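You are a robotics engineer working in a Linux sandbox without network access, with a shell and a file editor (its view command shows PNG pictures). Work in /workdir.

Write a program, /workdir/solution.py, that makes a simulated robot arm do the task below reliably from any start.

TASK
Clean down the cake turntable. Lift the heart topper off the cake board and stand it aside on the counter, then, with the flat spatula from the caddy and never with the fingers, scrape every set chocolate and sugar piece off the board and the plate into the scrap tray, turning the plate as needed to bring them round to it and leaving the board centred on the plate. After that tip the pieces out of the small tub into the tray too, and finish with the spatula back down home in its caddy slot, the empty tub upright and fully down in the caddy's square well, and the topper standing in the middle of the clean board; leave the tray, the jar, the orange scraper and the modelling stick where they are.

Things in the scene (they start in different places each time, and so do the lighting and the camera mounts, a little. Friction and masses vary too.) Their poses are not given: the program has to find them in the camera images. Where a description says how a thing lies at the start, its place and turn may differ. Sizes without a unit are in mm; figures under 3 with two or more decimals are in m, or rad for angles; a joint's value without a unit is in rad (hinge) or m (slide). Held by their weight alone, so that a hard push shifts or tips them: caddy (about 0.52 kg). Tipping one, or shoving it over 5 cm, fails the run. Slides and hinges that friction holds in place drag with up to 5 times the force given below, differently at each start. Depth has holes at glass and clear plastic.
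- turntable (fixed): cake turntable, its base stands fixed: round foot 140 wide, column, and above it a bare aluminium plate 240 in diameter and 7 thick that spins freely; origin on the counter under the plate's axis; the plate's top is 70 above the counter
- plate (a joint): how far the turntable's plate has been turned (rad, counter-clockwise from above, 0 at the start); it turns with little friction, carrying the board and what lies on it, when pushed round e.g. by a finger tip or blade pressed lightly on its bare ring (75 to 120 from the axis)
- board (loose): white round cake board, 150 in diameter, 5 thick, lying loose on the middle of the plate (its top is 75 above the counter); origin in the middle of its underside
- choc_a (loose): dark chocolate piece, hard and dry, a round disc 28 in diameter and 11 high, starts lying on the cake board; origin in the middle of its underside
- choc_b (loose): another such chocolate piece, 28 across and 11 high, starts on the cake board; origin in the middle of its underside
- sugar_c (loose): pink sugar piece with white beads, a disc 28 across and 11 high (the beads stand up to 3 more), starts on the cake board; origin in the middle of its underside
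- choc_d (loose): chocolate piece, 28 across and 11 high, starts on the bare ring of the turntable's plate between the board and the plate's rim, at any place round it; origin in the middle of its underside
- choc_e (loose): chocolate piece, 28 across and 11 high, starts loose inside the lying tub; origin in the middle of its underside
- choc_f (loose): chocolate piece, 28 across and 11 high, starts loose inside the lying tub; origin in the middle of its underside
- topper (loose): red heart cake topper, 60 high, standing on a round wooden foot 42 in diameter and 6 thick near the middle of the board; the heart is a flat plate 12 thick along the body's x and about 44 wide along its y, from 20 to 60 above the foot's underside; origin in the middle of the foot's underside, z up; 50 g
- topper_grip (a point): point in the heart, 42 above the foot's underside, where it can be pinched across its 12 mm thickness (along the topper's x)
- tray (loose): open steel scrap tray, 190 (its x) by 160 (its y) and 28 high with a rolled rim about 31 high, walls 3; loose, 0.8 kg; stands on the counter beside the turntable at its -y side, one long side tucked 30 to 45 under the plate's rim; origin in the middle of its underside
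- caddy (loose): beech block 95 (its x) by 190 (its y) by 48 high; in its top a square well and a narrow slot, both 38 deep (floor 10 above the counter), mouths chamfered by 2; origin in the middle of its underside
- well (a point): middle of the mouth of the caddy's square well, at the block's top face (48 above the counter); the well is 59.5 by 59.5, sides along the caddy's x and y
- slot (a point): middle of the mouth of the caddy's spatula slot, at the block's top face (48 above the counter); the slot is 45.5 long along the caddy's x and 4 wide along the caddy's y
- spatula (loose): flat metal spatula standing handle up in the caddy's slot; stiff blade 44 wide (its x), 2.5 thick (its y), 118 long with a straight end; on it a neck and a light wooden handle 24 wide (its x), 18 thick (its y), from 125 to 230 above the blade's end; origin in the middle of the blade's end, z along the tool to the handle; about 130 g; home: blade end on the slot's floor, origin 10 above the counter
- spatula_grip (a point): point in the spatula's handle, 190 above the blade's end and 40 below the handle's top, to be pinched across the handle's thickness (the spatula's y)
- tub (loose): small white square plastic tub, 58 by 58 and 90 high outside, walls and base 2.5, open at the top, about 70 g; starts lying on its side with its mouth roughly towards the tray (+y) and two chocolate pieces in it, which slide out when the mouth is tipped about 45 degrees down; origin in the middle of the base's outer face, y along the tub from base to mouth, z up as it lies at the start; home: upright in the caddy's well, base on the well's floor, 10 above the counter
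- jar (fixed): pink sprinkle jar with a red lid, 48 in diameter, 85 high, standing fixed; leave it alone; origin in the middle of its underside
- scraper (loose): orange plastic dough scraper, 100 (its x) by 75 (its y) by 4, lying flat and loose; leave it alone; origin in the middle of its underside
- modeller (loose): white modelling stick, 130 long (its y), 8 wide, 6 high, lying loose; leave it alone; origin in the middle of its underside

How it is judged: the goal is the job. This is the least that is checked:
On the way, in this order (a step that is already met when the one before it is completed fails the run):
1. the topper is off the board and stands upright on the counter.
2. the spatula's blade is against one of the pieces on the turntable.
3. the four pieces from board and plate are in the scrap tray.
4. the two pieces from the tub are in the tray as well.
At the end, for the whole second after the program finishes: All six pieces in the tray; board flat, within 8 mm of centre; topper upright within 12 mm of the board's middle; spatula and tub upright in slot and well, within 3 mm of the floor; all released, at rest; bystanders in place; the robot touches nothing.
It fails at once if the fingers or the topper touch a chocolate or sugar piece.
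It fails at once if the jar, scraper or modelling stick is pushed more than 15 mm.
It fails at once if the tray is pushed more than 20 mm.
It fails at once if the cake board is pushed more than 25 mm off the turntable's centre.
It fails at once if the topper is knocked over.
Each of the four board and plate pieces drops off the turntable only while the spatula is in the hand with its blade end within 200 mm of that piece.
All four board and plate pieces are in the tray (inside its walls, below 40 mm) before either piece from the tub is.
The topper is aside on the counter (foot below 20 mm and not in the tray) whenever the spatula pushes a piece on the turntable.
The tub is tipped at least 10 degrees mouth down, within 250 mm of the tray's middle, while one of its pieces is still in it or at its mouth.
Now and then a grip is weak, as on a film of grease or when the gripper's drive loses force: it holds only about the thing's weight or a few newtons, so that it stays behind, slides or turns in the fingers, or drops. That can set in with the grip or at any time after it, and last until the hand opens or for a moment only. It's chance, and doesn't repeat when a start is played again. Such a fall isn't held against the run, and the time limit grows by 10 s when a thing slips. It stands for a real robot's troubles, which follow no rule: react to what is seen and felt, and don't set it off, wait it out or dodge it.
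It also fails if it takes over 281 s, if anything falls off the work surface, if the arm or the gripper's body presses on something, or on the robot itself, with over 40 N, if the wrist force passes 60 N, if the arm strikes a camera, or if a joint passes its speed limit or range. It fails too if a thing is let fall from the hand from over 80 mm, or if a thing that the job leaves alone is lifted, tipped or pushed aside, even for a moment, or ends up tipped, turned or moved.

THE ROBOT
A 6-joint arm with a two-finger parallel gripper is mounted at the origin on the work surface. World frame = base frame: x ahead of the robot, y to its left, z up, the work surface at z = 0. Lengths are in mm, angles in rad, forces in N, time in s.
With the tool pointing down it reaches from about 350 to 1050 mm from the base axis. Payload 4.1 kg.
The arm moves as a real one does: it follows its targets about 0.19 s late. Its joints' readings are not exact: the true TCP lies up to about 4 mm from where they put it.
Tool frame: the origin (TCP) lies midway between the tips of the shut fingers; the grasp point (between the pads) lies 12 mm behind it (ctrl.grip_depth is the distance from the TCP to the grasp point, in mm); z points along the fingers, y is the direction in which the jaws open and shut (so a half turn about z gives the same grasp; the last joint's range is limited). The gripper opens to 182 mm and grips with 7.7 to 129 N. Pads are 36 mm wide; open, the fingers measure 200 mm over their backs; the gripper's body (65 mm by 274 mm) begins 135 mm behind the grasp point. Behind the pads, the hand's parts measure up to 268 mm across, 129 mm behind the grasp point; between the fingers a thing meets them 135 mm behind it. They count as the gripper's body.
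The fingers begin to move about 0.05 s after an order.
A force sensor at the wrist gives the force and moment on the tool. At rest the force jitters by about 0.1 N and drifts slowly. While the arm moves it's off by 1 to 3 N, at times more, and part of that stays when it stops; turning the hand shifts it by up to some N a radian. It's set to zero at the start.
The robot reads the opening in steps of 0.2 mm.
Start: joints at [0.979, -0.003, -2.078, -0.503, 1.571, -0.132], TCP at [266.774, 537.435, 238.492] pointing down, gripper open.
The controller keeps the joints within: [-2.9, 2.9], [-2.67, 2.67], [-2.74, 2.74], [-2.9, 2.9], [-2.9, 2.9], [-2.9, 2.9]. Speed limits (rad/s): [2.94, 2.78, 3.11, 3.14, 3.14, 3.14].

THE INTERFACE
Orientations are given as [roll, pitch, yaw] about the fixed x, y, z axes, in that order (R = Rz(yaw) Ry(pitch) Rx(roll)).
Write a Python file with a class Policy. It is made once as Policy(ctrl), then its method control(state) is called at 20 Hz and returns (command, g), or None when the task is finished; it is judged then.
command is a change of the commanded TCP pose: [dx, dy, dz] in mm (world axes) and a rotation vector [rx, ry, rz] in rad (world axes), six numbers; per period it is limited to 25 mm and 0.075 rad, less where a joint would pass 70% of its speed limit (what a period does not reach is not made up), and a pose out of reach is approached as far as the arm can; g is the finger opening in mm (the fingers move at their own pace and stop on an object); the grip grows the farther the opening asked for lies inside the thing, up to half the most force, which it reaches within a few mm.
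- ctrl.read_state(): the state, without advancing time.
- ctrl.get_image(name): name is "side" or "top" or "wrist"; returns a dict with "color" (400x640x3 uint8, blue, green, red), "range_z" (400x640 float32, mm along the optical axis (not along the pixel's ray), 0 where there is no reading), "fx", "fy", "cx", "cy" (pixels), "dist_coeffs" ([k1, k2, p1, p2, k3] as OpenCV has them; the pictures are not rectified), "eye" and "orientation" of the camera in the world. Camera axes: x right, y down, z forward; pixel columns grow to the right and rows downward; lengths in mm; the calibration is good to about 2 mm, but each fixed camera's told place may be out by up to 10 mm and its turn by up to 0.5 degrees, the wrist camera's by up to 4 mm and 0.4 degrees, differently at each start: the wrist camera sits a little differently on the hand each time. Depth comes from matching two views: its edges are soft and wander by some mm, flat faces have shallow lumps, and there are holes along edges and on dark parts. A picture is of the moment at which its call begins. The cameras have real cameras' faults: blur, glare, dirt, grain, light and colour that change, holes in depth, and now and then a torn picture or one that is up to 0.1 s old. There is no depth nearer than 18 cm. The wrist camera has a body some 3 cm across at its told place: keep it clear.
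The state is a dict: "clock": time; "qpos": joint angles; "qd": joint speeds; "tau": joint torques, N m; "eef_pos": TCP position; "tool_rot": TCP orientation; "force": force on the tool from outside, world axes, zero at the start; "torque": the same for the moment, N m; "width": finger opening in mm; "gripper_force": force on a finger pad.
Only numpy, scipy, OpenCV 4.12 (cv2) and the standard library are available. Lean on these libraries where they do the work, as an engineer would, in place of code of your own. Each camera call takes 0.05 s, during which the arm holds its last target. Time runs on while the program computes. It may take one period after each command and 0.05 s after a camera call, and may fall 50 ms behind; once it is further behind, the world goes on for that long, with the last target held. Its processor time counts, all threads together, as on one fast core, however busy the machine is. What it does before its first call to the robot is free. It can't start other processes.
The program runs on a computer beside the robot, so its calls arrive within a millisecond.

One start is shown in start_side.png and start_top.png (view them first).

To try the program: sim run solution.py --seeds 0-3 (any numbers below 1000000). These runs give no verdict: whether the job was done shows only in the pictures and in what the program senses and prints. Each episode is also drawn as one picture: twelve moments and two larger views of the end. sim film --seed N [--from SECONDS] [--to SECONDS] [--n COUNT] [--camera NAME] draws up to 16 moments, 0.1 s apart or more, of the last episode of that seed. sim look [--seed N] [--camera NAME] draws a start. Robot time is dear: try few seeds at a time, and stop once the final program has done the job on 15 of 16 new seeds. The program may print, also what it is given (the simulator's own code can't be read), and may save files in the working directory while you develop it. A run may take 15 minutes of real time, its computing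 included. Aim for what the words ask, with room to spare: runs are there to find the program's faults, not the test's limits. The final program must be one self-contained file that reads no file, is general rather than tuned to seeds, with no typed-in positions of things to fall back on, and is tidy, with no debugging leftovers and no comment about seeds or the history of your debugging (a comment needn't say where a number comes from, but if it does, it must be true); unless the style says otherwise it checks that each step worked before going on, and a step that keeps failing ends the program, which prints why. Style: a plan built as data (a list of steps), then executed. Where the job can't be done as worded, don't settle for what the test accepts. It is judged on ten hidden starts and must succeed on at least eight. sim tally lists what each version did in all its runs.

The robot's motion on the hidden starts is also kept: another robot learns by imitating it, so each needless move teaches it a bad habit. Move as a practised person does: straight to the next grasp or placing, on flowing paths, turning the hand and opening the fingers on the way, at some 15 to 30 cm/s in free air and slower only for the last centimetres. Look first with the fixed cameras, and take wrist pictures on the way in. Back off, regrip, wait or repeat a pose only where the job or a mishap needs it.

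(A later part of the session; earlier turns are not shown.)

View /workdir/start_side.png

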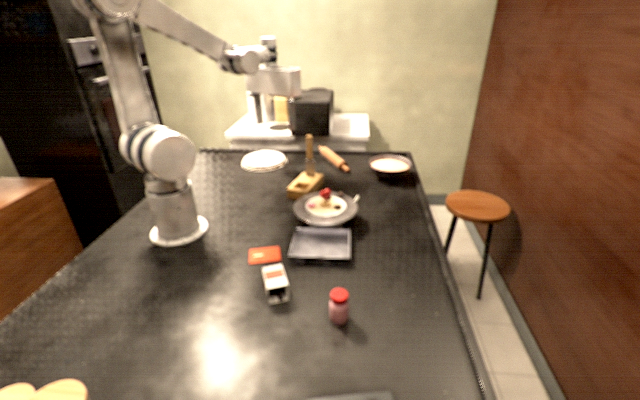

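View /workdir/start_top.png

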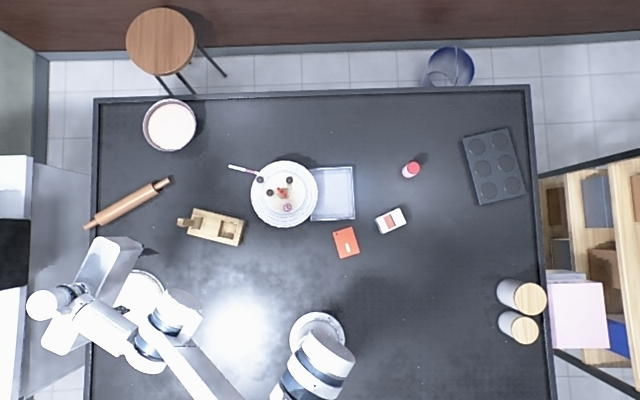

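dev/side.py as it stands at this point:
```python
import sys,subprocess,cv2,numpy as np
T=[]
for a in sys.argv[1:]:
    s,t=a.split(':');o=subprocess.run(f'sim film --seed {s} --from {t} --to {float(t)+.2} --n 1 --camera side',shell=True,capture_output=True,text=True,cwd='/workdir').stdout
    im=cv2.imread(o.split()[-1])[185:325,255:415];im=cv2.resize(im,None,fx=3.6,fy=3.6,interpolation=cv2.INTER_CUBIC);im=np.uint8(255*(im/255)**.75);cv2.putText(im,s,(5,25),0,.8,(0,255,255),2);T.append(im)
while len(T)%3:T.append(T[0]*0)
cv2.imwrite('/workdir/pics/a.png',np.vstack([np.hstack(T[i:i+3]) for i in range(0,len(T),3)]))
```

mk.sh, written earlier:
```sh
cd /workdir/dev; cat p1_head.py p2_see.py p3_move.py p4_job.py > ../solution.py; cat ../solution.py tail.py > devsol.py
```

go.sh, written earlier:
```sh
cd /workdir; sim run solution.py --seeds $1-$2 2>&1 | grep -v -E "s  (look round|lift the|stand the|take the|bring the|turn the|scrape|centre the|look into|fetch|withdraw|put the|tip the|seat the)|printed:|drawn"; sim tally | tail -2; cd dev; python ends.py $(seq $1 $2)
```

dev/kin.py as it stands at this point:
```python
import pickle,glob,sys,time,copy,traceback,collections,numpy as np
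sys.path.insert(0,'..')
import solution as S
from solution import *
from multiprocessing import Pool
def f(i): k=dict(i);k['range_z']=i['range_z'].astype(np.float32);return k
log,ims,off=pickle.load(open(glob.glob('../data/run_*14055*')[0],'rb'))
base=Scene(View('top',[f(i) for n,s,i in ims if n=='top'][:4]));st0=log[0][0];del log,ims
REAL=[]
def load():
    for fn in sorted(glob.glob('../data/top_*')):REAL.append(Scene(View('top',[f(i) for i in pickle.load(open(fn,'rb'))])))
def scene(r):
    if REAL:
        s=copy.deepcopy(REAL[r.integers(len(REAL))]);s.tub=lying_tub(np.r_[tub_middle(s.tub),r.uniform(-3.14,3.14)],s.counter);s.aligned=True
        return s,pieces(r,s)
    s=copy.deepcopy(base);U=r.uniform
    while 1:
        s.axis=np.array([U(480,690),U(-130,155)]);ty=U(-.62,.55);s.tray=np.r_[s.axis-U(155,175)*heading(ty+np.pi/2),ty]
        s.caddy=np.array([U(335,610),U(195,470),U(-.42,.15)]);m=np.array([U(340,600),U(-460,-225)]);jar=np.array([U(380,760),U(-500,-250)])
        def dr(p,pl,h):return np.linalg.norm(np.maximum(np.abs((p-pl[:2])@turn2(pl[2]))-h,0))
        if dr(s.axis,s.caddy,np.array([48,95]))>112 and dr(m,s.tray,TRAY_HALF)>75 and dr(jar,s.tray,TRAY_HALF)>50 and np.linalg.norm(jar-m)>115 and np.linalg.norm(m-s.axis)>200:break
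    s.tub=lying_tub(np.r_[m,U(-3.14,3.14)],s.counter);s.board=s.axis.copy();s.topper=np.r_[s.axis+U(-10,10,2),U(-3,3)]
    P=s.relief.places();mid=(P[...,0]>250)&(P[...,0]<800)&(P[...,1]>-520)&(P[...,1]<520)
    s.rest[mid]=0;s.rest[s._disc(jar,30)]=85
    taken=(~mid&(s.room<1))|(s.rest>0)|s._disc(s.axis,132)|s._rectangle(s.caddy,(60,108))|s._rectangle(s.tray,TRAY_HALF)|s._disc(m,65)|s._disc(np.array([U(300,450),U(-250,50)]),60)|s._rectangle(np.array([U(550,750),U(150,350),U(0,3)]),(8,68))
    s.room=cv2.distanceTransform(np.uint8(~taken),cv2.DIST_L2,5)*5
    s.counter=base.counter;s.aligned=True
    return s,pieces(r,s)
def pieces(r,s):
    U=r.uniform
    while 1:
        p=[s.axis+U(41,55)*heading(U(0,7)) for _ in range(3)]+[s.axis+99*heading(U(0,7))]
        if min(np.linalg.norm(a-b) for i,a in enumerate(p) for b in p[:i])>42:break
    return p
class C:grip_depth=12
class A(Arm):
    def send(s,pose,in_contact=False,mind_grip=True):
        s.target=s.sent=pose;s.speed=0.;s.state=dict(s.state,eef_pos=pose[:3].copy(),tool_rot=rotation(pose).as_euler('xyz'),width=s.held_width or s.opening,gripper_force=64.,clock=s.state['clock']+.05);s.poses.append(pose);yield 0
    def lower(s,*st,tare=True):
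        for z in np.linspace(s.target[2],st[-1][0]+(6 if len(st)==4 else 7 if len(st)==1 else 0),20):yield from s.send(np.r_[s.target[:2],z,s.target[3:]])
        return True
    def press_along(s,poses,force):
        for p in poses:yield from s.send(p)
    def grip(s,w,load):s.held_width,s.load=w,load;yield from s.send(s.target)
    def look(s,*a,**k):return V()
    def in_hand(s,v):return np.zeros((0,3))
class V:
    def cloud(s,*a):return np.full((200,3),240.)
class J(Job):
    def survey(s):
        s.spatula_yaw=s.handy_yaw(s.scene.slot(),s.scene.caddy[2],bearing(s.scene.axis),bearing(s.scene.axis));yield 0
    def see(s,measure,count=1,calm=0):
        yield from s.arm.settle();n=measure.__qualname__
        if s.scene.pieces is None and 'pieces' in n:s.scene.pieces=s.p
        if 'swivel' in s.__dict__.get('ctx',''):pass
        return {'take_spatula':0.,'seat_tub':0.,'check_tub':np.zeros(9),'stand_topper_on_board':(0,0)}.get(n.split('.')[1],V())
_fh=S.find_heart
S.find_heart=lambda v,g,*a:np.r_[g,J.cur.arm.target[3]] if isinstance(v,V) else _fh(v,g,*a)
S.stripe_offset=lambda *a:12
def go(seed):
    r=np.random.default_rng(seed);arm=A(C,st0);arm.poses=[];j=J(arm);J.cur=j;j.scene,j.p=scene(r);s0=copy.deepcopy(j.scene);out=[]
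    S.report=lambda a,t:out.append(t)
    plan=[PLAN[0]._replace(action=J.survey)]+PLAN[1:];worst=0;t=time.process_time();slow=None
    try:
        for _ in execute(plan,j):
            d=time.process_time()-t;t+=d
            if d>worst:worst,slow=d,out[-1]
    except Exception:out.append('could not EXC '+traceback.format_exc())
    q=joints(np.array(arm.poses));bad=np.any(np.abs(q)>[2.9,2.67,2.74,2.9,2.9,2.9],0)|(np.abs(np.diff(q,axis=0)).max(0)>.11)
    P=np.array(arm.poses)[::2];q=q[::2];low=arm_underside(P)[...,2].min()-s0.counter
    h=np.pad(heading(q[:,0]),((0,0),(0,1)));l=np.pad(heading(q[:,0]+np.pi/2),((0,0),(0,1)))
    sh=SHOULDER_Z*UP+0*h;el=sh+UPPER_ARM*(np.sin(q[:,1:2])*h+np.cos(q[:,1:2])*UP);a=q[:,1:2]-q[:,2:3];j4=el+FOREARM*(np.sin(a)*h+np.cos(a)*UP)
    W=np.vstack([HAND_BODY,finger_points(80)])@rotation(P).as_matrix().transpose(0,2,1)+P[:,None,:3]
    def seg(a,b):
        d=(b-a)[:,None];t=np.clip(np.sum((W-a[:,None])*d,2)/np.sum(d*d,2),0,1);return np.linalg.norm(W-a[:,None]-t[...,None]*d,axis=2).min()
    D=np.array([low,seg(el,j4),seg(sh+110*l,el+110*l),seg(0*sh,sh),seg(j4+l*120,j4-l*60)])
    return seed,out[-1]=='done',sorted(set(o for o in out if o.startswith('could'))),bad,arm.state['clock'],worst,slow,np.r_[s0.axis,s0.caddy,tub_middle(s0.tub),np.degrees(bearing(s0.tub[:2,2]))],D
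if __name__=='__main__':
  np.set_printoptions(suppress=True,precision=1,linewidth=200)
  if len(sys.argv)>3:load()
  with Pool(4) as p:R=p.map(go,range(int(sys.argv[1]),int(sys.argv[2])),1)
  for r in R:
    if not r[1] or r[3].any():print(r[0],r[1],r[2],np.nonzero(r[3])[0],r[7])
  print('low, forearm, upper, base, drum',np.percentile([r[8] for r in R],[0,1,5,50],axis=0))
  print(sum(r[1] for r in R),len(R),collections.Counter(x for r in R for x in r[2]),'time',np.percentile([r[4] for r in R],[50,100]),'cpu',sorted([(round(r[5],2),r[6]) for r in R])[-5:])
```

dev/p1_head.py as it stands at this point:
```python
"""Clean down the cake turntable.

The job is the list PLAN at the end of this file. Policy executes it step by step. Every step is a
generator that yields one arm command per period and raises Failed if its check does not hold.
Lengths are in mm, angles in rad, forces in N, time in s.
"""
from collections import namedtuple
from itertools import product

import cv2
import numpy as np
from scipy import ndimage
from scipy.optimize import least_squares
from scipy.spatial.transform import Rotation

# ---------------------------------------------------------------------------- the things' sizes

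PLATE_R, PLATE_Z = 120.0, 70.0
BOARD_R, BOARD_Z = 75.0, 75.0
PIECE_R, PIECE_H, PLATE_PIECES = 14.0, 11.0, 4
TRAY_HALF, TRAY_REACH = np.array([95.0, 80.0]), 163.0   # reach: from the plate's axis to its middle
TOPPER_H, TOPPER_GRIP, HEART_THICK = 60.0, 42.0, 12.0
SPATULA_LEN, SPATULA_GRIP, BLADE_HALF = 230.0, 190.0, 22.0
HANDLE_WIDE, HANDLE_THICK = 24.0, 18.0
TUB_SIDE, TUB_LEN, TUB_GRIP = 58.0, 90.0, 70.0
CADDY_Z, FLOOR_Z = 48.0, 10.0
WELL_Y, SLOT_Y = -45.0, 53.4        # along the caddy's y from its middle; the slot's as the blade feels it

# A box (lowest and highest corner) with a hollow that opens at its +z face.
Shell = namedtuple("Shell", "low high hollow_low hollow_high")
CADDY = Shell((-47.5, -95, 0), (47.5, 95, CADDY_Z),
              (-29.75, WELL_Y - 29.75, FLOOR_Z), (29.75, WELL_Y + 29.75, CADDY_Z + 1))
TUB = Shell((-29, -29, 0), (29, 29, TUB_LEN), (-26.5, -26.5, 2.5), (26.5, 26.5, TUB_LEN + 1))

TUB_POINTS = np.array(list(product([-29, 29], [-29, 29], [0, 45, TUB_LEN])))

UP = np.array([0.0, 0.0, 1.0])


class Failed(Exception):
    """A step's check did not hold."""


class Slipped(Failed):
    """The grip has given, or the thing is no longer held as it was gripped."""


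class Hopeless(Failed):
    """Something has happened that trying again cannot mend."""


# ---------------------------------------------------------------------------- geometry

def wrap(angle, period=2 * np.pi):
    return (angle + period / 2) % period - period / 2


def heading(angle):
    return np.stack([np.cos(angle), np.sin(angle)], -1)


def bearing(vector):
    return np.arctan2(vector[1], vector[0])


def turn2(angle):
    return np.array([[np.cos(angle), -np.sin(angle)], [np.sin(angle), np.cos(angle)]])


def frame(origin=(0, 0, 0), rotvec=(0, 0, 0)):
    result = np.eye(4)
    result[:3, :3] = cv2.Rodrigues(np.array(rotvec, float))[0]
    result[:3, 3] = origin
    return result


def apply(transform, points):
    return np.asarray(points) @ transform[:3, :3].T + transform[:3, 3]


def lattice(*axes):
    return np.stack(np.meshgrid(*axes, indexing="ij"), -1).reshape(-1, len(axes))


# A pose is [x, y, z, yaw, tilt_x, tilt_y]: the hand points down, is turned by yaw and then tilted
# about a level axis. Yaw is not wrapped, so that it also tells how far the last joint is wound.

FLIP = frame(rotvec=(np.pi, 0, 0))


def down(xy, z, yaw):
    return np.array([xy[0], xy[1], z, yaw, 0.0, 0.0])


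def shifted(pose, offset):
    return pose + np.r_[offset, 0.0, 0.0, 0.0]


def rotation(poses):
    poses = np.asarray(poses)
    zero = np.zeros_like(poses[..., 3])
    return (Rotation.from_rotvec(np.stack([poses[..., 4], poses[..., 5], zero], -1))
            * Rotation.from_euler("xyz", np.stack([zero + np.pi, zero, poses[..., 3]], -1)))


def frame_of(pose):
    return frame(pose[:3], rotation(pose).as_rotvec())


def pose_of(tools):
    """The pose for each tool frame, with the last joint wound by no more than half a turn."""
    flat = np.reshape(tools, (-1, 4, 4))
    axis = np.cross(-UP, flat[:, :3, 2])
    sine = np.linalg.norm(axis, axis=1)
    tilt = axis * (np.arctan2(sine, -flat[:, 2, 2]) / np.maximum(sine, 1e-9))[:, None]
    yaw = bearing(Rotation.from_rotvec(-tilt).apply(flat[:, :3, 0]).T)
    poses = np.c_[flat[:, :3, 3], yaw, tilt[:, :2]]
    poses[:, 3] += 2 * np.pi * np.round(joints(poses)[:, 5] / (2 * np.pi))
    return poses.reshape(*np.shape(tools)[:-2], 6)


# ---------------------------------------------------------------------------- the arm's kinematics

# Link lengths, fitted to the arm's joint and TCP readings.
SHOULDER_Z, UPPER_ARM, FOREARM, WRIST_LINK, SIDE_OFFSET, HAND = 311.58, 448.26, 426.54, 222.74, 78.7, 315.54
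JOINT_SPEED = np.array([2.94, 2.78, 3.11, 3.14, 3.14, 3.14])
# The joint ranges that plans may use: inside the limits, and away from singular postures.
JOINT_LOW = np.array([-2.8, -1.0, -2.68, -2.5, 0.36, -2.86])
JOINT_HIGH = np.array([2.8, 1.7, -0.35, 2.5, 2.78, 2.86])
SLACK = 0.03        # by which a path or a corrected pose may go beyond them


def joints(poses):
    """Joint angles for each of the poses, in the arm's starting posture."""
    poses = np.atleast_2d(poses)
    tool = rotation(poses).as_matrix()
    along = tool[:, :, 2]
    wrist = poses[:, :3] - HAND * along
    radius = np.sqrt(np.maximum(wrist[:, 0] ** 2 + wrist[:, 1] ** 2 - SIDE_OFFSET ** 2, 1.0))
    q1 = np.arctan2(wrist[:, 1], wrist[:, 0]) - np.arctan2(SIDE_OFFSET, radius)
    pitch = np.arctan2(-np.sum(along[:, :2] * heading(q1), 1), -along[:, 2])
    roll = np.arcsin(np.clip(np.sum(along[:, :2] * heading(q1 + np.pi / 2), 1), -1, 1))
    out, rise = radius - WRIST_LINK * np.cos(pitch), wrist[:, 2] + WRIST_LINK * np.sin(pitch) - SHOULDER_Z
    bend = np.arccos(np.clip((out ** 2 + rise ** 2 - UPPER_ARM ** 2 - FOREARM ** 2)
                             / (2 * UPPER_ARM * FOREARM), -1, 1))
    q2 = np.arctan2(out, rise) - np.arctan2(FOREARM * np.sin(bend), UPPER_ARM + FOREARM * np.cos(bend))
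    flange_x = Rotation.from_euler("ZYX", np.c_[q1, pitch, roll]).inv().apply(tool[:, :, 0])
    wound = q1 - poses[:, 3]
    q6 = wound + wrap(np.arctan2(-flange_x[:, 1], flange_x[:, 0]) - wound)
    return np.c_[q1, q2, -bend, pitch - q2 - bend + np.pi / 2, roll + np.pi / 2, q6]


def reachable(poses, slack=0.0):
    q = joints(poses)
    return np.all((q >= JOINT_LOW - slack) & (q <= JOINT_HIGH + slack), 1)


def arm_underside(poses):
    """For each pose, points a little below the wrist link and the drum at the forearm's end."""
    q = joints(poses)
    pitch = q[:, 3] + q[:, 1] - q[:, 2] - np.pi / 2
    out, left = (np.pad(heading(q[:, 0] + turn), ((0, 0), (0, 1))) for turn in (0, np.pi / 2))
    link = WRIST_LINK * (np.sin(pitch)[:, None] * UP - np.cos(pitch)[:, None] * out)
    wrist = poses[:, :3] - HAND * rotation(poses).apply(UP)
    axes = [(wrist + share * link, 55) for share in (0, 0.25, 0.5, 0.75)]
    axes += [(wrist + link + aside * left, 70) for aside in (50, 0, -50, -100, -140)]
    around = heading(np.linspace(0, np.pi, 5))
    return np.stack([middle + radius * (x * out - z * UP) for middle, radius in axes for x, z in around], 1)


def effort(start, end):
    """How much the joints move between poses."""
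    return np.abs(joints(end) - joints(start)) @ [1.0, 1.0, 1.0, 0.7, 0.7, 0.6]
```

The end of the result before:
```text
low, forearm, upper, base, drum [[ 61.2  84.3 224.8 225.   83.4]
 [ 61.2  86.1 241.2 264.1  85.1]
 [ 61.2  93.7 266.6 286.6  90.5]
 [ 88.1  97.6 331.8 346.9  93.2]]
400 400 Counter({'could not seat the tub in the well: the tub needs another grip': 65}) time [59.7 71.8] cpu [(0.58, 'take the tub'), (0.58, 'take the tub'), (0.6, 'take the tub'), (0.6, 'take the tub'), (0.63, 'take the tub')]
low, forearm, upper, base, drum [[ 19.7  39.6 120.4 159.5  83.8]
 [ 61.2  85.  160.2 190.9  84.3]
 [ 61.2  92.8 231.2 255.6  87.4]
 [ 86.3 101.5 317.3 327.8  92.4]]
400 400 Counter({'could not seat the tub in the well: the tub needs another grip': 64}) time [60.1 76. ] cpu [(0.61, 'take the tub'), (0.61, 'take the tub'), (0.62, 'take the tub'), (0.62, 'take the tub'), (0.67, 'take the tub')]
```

```bash
cd /workdir/dev; export OMP_NUM_THREADS=1 OPENBLAS_NUM_THREADS=1; sed 's/^def go(seed):/S.arm_underside=lambda p:np.zeros((len(p),0,3))\ndef go(seed):/' kin.py > kin2.py; python kin2.py 0 400 real | tail -6; awk 'length>120{print FILENAME": "FNR": "length}' ../solution.py
```

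```text
low, forearm, upper, base, drum [[-92.5  39.9 224.8 225.   83.4]
 [ 61.2  85.8 241.2 264.1  85.1]
 [ 61.2  93.7 264.  286.6  90.5]
 [ 88.1  97.6 331.8 346.9  93.2]]
400 400 Counter({'could not seat the tub in the well: the tub needs another grip': 65}) time [59.7 71.8] cpu [(0.49, 'take the tub'), (0.5, 'take the tub'), (0.5, 'take the tub'), (0.5, 'take the tub'), (0.52, 'take the tub')]
```

```bash
cd /workdir/dev; export OMP_NUM_THREADS=1 OPENBLAS_NUM_THREADS=1; sed -i 's/-2.68, -2.5, 0.36/-2.68, -2.2, 0.36/' p1_head.py; sh mk.sh; python kin.py 0 500 real | tail -12;  python kin.py 0 500 | tail -12
```

```text
low, forearm, upper, base, drum [[ 61.2  84.3 224.8 225.   83.4]
 [ 61.2  86.1 241.2 264.   85.1]
 [ 61.2  93.7 266.8 286.8  90.4]
 [ 88.1  97.6 334.  347.   93.1]]
500 500 Counter({'could not seat the tub in the well: the tub needs another grip': 75}) time [59.8 71.8] cpu [(0.6, 'take the tub'), (0.61, 'take the tub'), (0.61, 'take the tub'), (0.62, 'take the tub'), (0.63, 'take the tub')]
low, forearm, upper, base, drum [[ 57.8  68.6 120.4 159.5  83.8]
 [ 61.2  85.4 160.2 190.9  84.3]
 [ 61.2  92.3 233.1 252.2  87.4]
 [ 86.1 100.5 315.4 323.9  92.3]]
500 500 Counter({'could not seat the tub in the well: the tub needs another grip': 83}) time [60.2 76. ] cpu [(0.55, 'take the tub'), (0.55, 'take the tub'), (0.56, 'take the tub'), (0.57, 'take the tub'), (0.58, 'take the tub')]
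```

```bash
cd /workdir; sh dev/go.sh 38-41 "38 39 40 41"
```

View /workdir/pics/ends.png

```text
seed 38: ran (74.31 s, 0.11 s of it while the program computed)
  peaks (forces smoothed over 0.04 s; joint_speed as a share of its limit): {'wrist_N': 19.5, 'joint_speed': 0.53}
      73.0 s  board 1.8 mm off the plate's centre, topper 0.9 mm off the board's
      73.0 s  done
seed 39: ran (79.59 s, 0.19 s of it while the program computed)
  peaks (forces smoothed over 0.04 s; joint_speed as a share of its limit): {'wrist_N': 29.39, 'joint_speed': 0.49}
      55.2 s  could not seat the tub in the well: the tub needs another grip
      78.2 s  board 2.8 mm off the plate's centre, topper 0.8 mm off the board's
      78.2 s  done
seed 40: ran (75.15 s)
  peaks (forces smoothed over 0.04 s; joint_speed as a share of its limit): {'wrist_N': 27.41, 'joint_speed': 0.54}
      73.8 s  board 1.0 mm off the plate's centre, topper 1.1 mm off the board's
      73.8 s  done
seed 41: ran (72.63 s, 0.08 s of it while the program computed)
  peaks (forces smoothed over 0.04 s; joint_speed as a share of its limit): {'wrist_N': 28.01, 'joint_speed': 0.51}
      71.3 s  board 0.9 mm off the plate's centre, topper 1.4 mm off the board's
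      71.3 s  done
4 run
version 25, solution.py: 4 runs, on seeds 25,33,36-37; peak wrist force 31 N, highest fall 47 mm, largest shift of a thing to be left alone 1 mm
version 26, solution.py as it stands: 4 runs, on seeds 38-41; peak wrist force 29 N, highest fall 39 mm, largest shift of a thing to be left alone 0 mm
```

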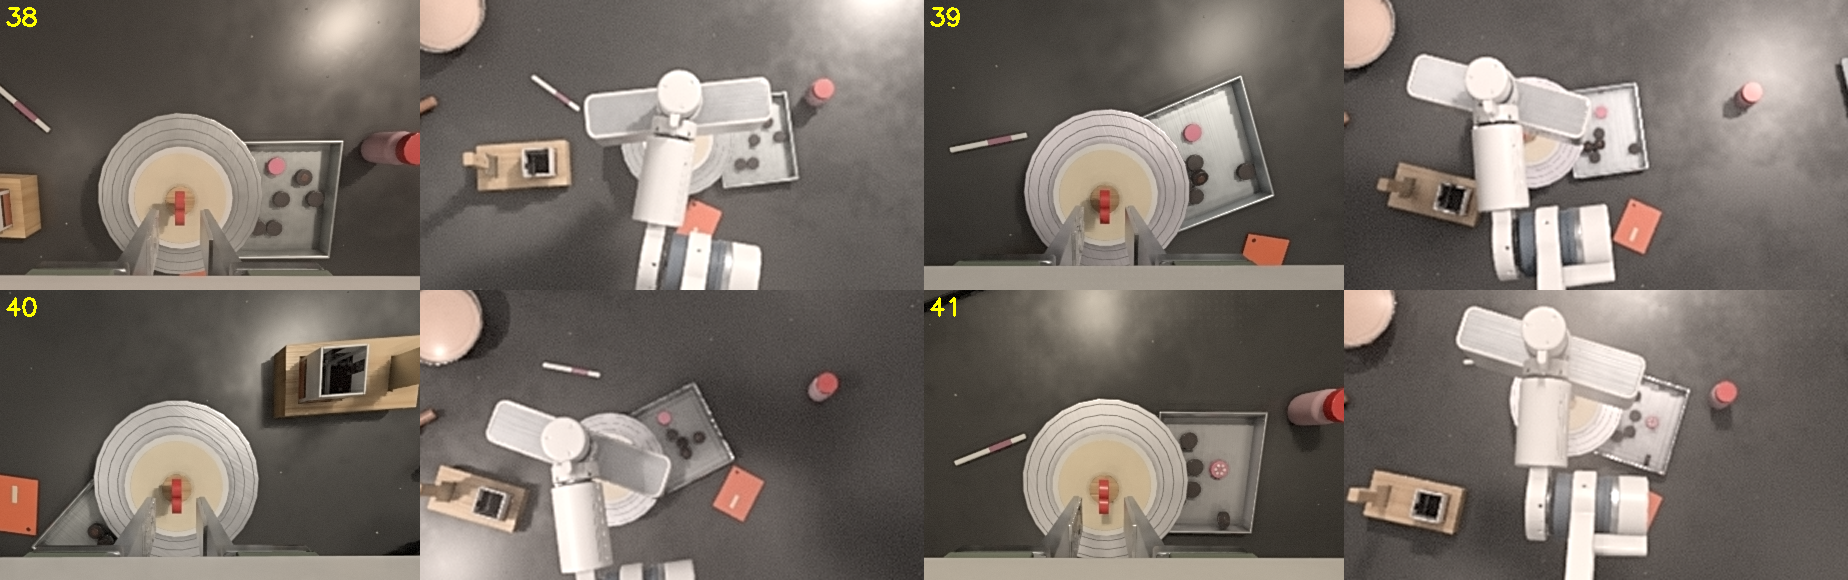

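```bash
cd /workdir; sh dev/go.sh 42-45 "42 43 44 45"
```

View /workdir/pics/ends.png

```text
seed 42: ran (74.23 s, 0.17 s of it while the program computed)
  peaks (forces smoothed over 0.04 s; joint_speed as a share of its limit): {'wrist_N': 20.91, 'joint_speed': 0.54}
      67.7 s  could not stand the topper on the board: the grip has gone weak
      72.9 s  board 3.0 mm off the plate's centre, topper 1.2 mm off the board's
      72.9 s  done
seed 43: ran (73.44 s, 0.24 s of it while the program computed)
  peaks (forces smoothed over 0.04 s; joint_speed as a share of its limit): {'wrist_N': 22.93, 'joint_speed': 0.54}
      47.8 s  the grip has gone weak; gripping again
      66.8 s  could not stand the topper on the board: the grip has gone weak
      72.1 s  board 2.0 mm off the plate's centre, topper 1.5 mm off the board's
      72.1 s  done
seed 44: ran (74.16 s, 0.06 s of it while the program computed)
  peaks (forces smoothed over 0.04 s; joint_speed as a share of its limit): {'wrist_N': 31.93, 'joint_speed': 0.54}
      66.8 s  the grip has gone weak; gripping again
      72.8 s  board 2.3 mm off the plate's centre, topper 1.5 mm off the board's
      72.8 s  done
seed 45: ran (71.73 s, 0.28 s of it while the program computed)
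  peaks (forces smoothed over 0.04 s; joint_speed as a share of its limit): {'wrist_N': 19.61, 'joint_speed': 0.54}
      70.4 s  board 0.8 mm off the plate's centre, topper 1.4 mm off the board's
      70.4 s  done
4 run
version 25, solution.py: 4 runs, on seeds 25,33,36-37; peak wrist force 31 N, highest fall 47 mm, largest shift of a thing to be left alone 1 mm
version 26, solution.py as it stands: 8 runs, on seeds 38-45; peak wrist force 32 N, highest fall 39 mm, largest shift of a thing to be left alone 0 mm
```

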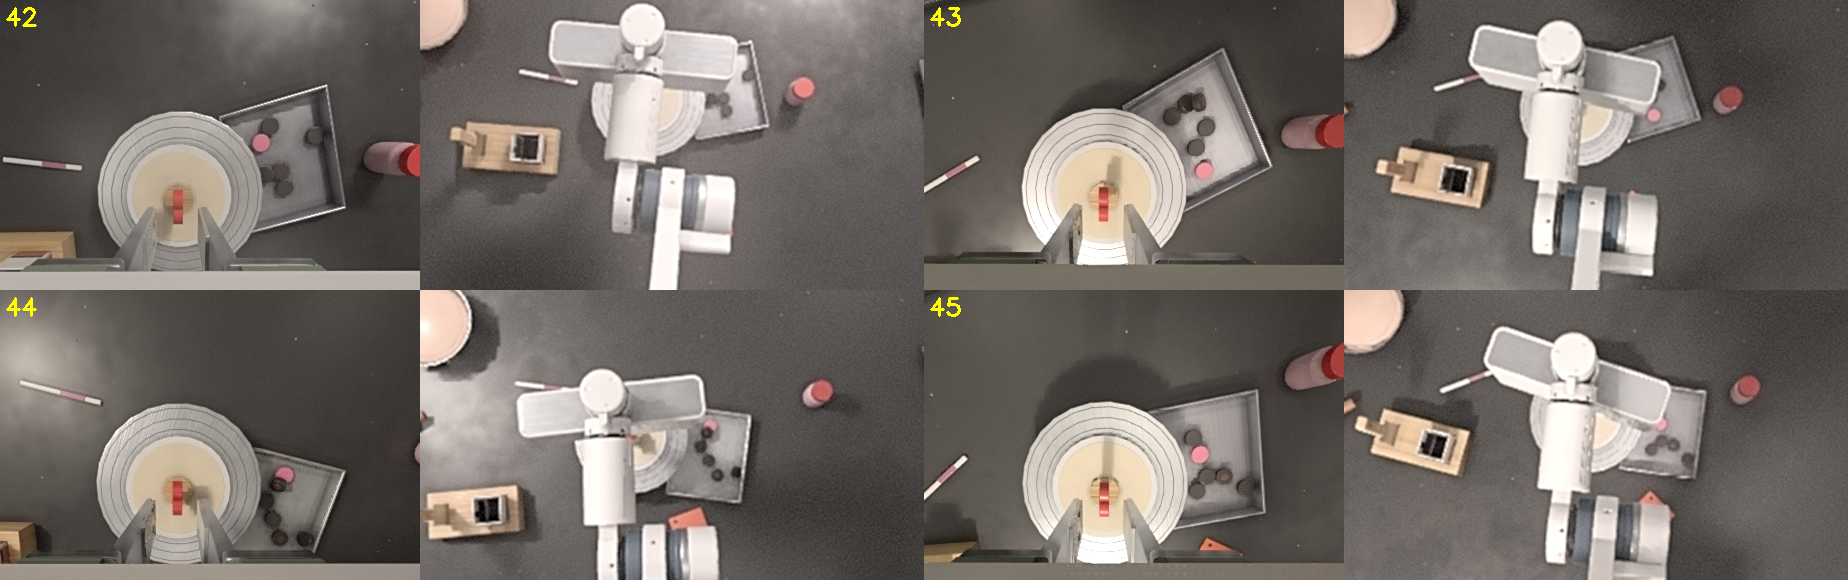

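```bash
cd /workdir; sh dev/go.sh 46-49 "46 47 48 49"
```

View /workdir/pics/ends.png

```text
seed 46: ran (79.86 s, 0.11 s of it while the program computed)
  peaks (forces smoothed over 0.04 s; joint_speed as a share of its limit): {'wrist_N': 29.5, 'joint_speed': 0.54}
      14.9 s  could not bring the spatula to the plate: the grip has gone weak
      78.5 s  board 0.9 mm off the plate's centre, topper 0.7 mm off the board's
      78.5 s  done
seed 47: ran (84.36 s, 0.31 s of it while the program computed)
  peaks (forces smoothed over 0.04 s; joint_speed as a share of its limit): {'wrist_N': 29.68, 'joint_speed': 0.54}
       5.1 s  the grip has gone weak; gripping again
      14.7 s  could not take the spatula: the grip has gone weak
      50.9 s  could not take the tub: the tub lies at another angle than it seemed
      83.0 s  board 2.0 mm off the plate's centre, topper 0.7 mm off the board's
      83.0 s  done
seed 48: ran (73.13 s, 0.07 s of it while the program computed)
  peaks (forces smoothed over 0.04 s; joint_speed as a share of its limit): {'wrist_N': 32.06, 'joint_speed': 0.52}
      71.8 s  board 1.0 mm off the plate's centre, topper 0.5 mm off the board's
      71.8 s  done
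seed 49: ran (74.72 s, 0.27 s of it while the program computed)
  peaks (forces smoothed over 0.04 s; joint_speed as a share of its limit): {'wrist_N': 29.05, 'joint_speed': 0.54}
      73.4 s  board 2.2 mm off the plate's centre, topper 1.3 mm off the board's
      73.4 s  done
4 run
version 25, solution.py: 4 runs, on seeds 25,33,36-37; peak wrist force 31 N, highest fall 47 mm, largest shift of a thing to be left alone 1 mm
version 26, solution.py as it stands: 12 runs, on seeds 38-49; peak wrist force 32 N, highest fall 49 mm, largest shift of a thing to be left alone 0 mm
```

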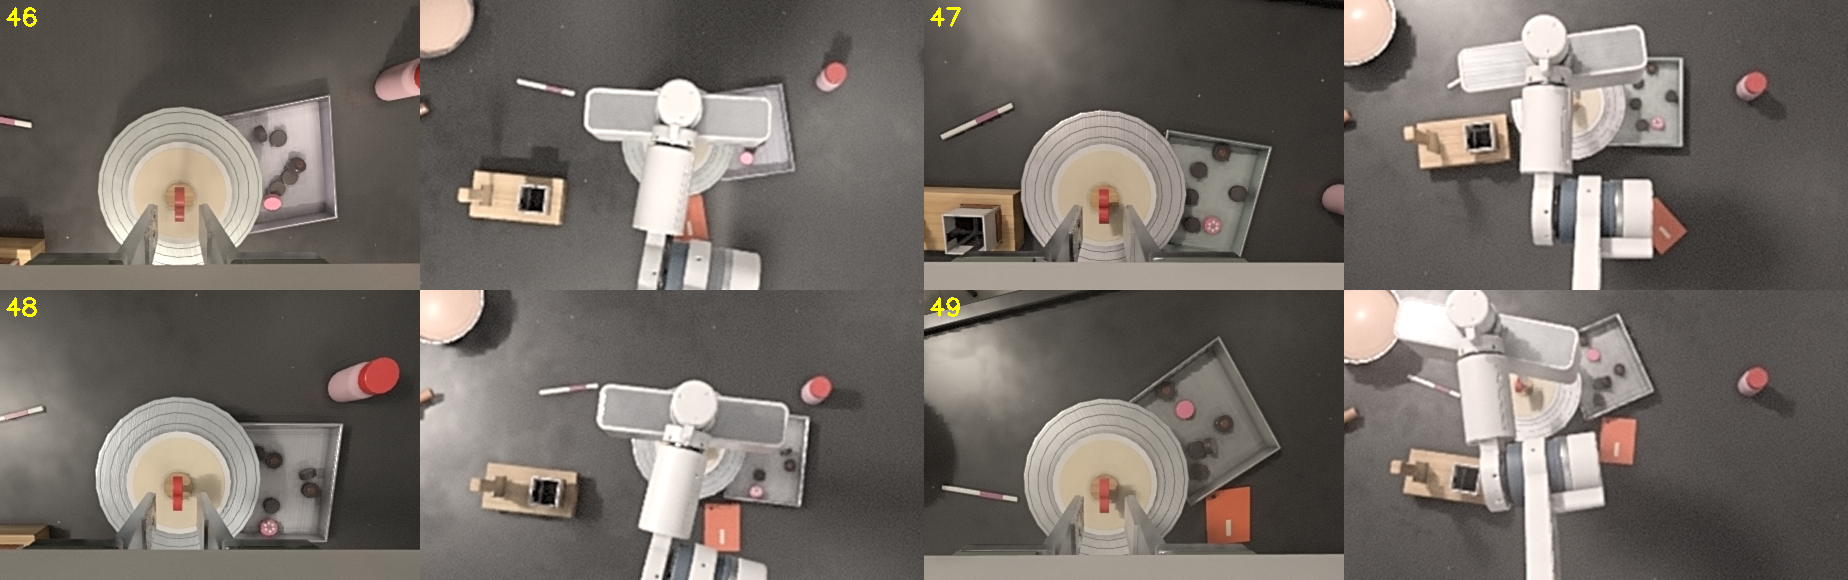

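```bash
cd /workdir; sh dev/go.sh 50-53 "50 51 52 53"; python dev/side.py 39:78.5 40:74 41:71.5
```

View /workdir/pics/ends.png

View /workdir/pics/a.png

```text
seed 50: ran (77.23 s, 0.12 s of it while the program computed)
  peaks (forces smoothed over 0.04 s; joint_speed as a share of its limit): {'wrist_N': 21.66, 'joint_speed': 0.48}
      49.5 s  could not tip the tub into the tray: the grip has gone weak
      75.9 s  board 1.8 mm off the plate's centre, topper 0.9 mm off the board's
      75.9 s  done
seed 51: ran (74.27 s, 0.07 s of it while the program computed)
  peaks (forces smoothed over 0.04 s; joint_speed as a share of its limit): {'wrist_N': 22.12, 'joint_speed': 0.54}
      13.5 s  the grip has gone weak; gripping again
      72.9 s  board 2.7 mm off the plate's centre, topper 1.4 mm off the board's
      72.9 s  done
seed 52: ran (77.96 s, 0.21 s of it while the program computed)
  peaks (forces smoothed over 0.04 s; joint_speed as a share of its limit): {'wrist_N': 31.5, 'joint_speed': 0.53}
      76.6 s  board 3.0 mm off the plate's centre, topper 2.5 mm off the board's
      76.6 s  done
seed 53: ran (73.83 s, 0.23 s of it while the program computed)
  peaks (forces smoothed over 0.04 s; joint_speed as a share of its limit): {'wrist_N': 30.04, 'joint_speed': 0.54}
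      72.5 s  board 1.7 mm off the plate's centre, topper 0.3 mm off the board's
      72.5 s  done
4 run
version 25, solution.py: 4 runs, on seeds 25,33,36-37; peak wrist force 31 N, highest fall 47 mm, largest shift of a thing to be left alone 1 mm
version 26, solution.py as it stands: 16 runs, on seeds 38-53; peak wrist force 32 N, highest fall 49 mm, largest shift of a thing to be left alone 0 mm
```

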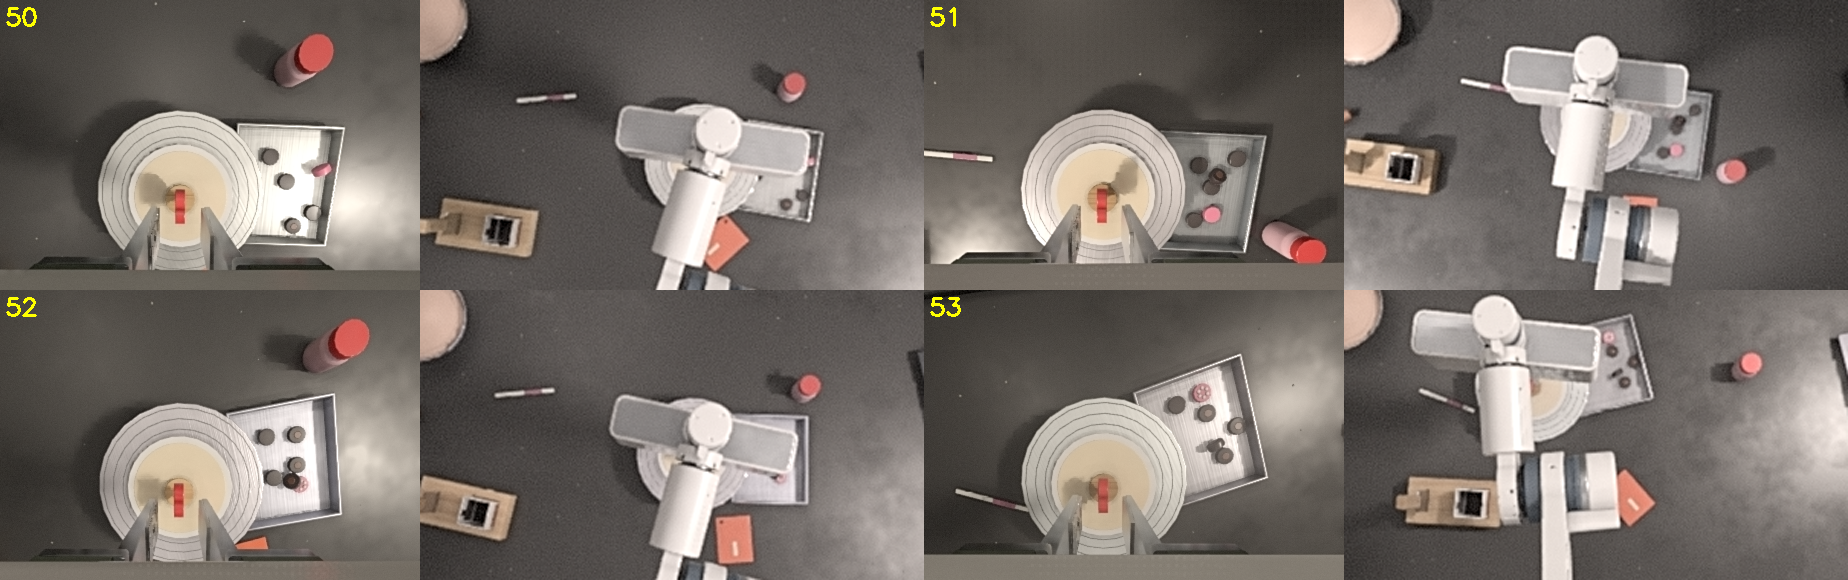

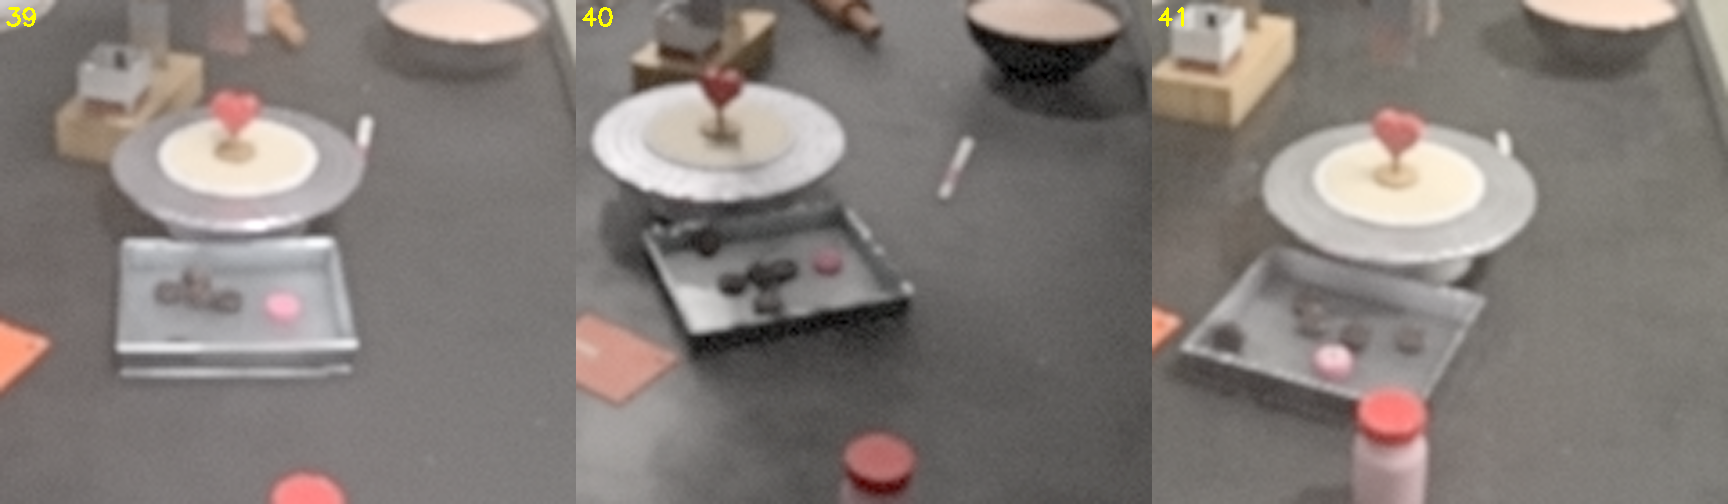

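```bash
cd /workdir; python dev/side.py 50:76; grep -n -i -E "seed|debug|todo|open\(|pickle|import " solution.py; grep -c "" solution.py; grep -n "print(" solution.py | grep -v footprint; sim tally | tail -12
```

View /workdir/pics/a.png

```text
7:from collections import namedtuple
8:from itertools import product
10:import cv2
11:import numpy as np
12:from scipy import ndimage
13:from scipy.optimize import least_squares
14:from scipy.spatial.transform import Rotation
1926
1886:    print(f"{arm.state['clock']:6.1f} s  {text}")
version 15, dev/devsol.py: 4 runs, on seeds 12-15; peak wrist force 27 N, highest fall 40 mm, largest shift of a thing to be left alone 0 mm
version 16, solution.py: 4 runs, on seeds 16-19; peak wrist force 29 N, highest fall 46 mm, largest shift of a thing to be left alone 0 mm
version 17, dev/i1.py: 2 runs, on seeds 16-17; peak wrist force 29 N, highest fall 37 mm, largest shift of a thing to be left alone 0 mm
version 18, dev/i2.py: 2 runs, on seeds 18-19; peak wrist force 29 N, highest fall 45 mm, largest shift of a thing to be left alone 0 mm
version 19, solution.py: 4 runs, on seeds 20-23; peak wrist force 48 N, highest fall 45 mm, largest shift of a thing to be left alone 0 mm
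version 20, dev/i3.py: 1 runs, on seeds 20; peak wrist force 0 N, highest fall 0 mm, largest shift of a thing to be left alone 0 mm
version 21, dev/devsol.py: 1 runs, on seeds 23; peak wrist force 42 N, highest fall 48 mm, largest shift of a thing to be left alone 0 mm
version 22, solution.py: 4 runs, on seeds 24-27; peak wrist force 29 N, highest fall 52 mm, largest shift of a thing to be left alone 0 mm
version 23, solution.py: 8 runs, on seeds 28-35; peak wrist force 33 N, highest fall 45 mm, largest shift of a thing to be left alone 0 mm
version 24, dev/cap2.py: 41 runs, on seeds 33,100-139; peak wrist force 0 N, highest fall 0 mm, largest shift of a thing to be left alone 0 mm
version 25, solution.py: 4 runs, on seeds 25,33,36-37; peak wrist force 31 N, highest fall 47 mm, largest shift of a thing to be left alone 1 mm
version 26, solution.py as it stands: 16 runs, on seeds 38-53; peak wrist force 32 N, highest fall 49 mm, largest shift of a thing to be left alone 0 mm
```

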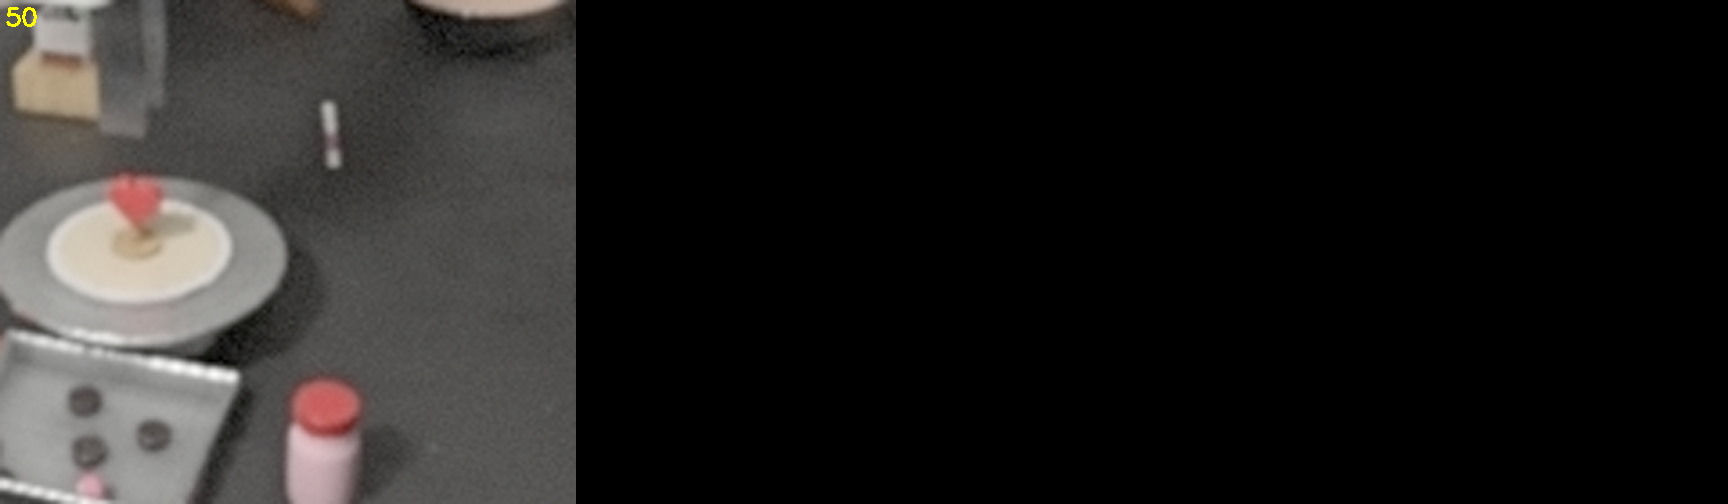

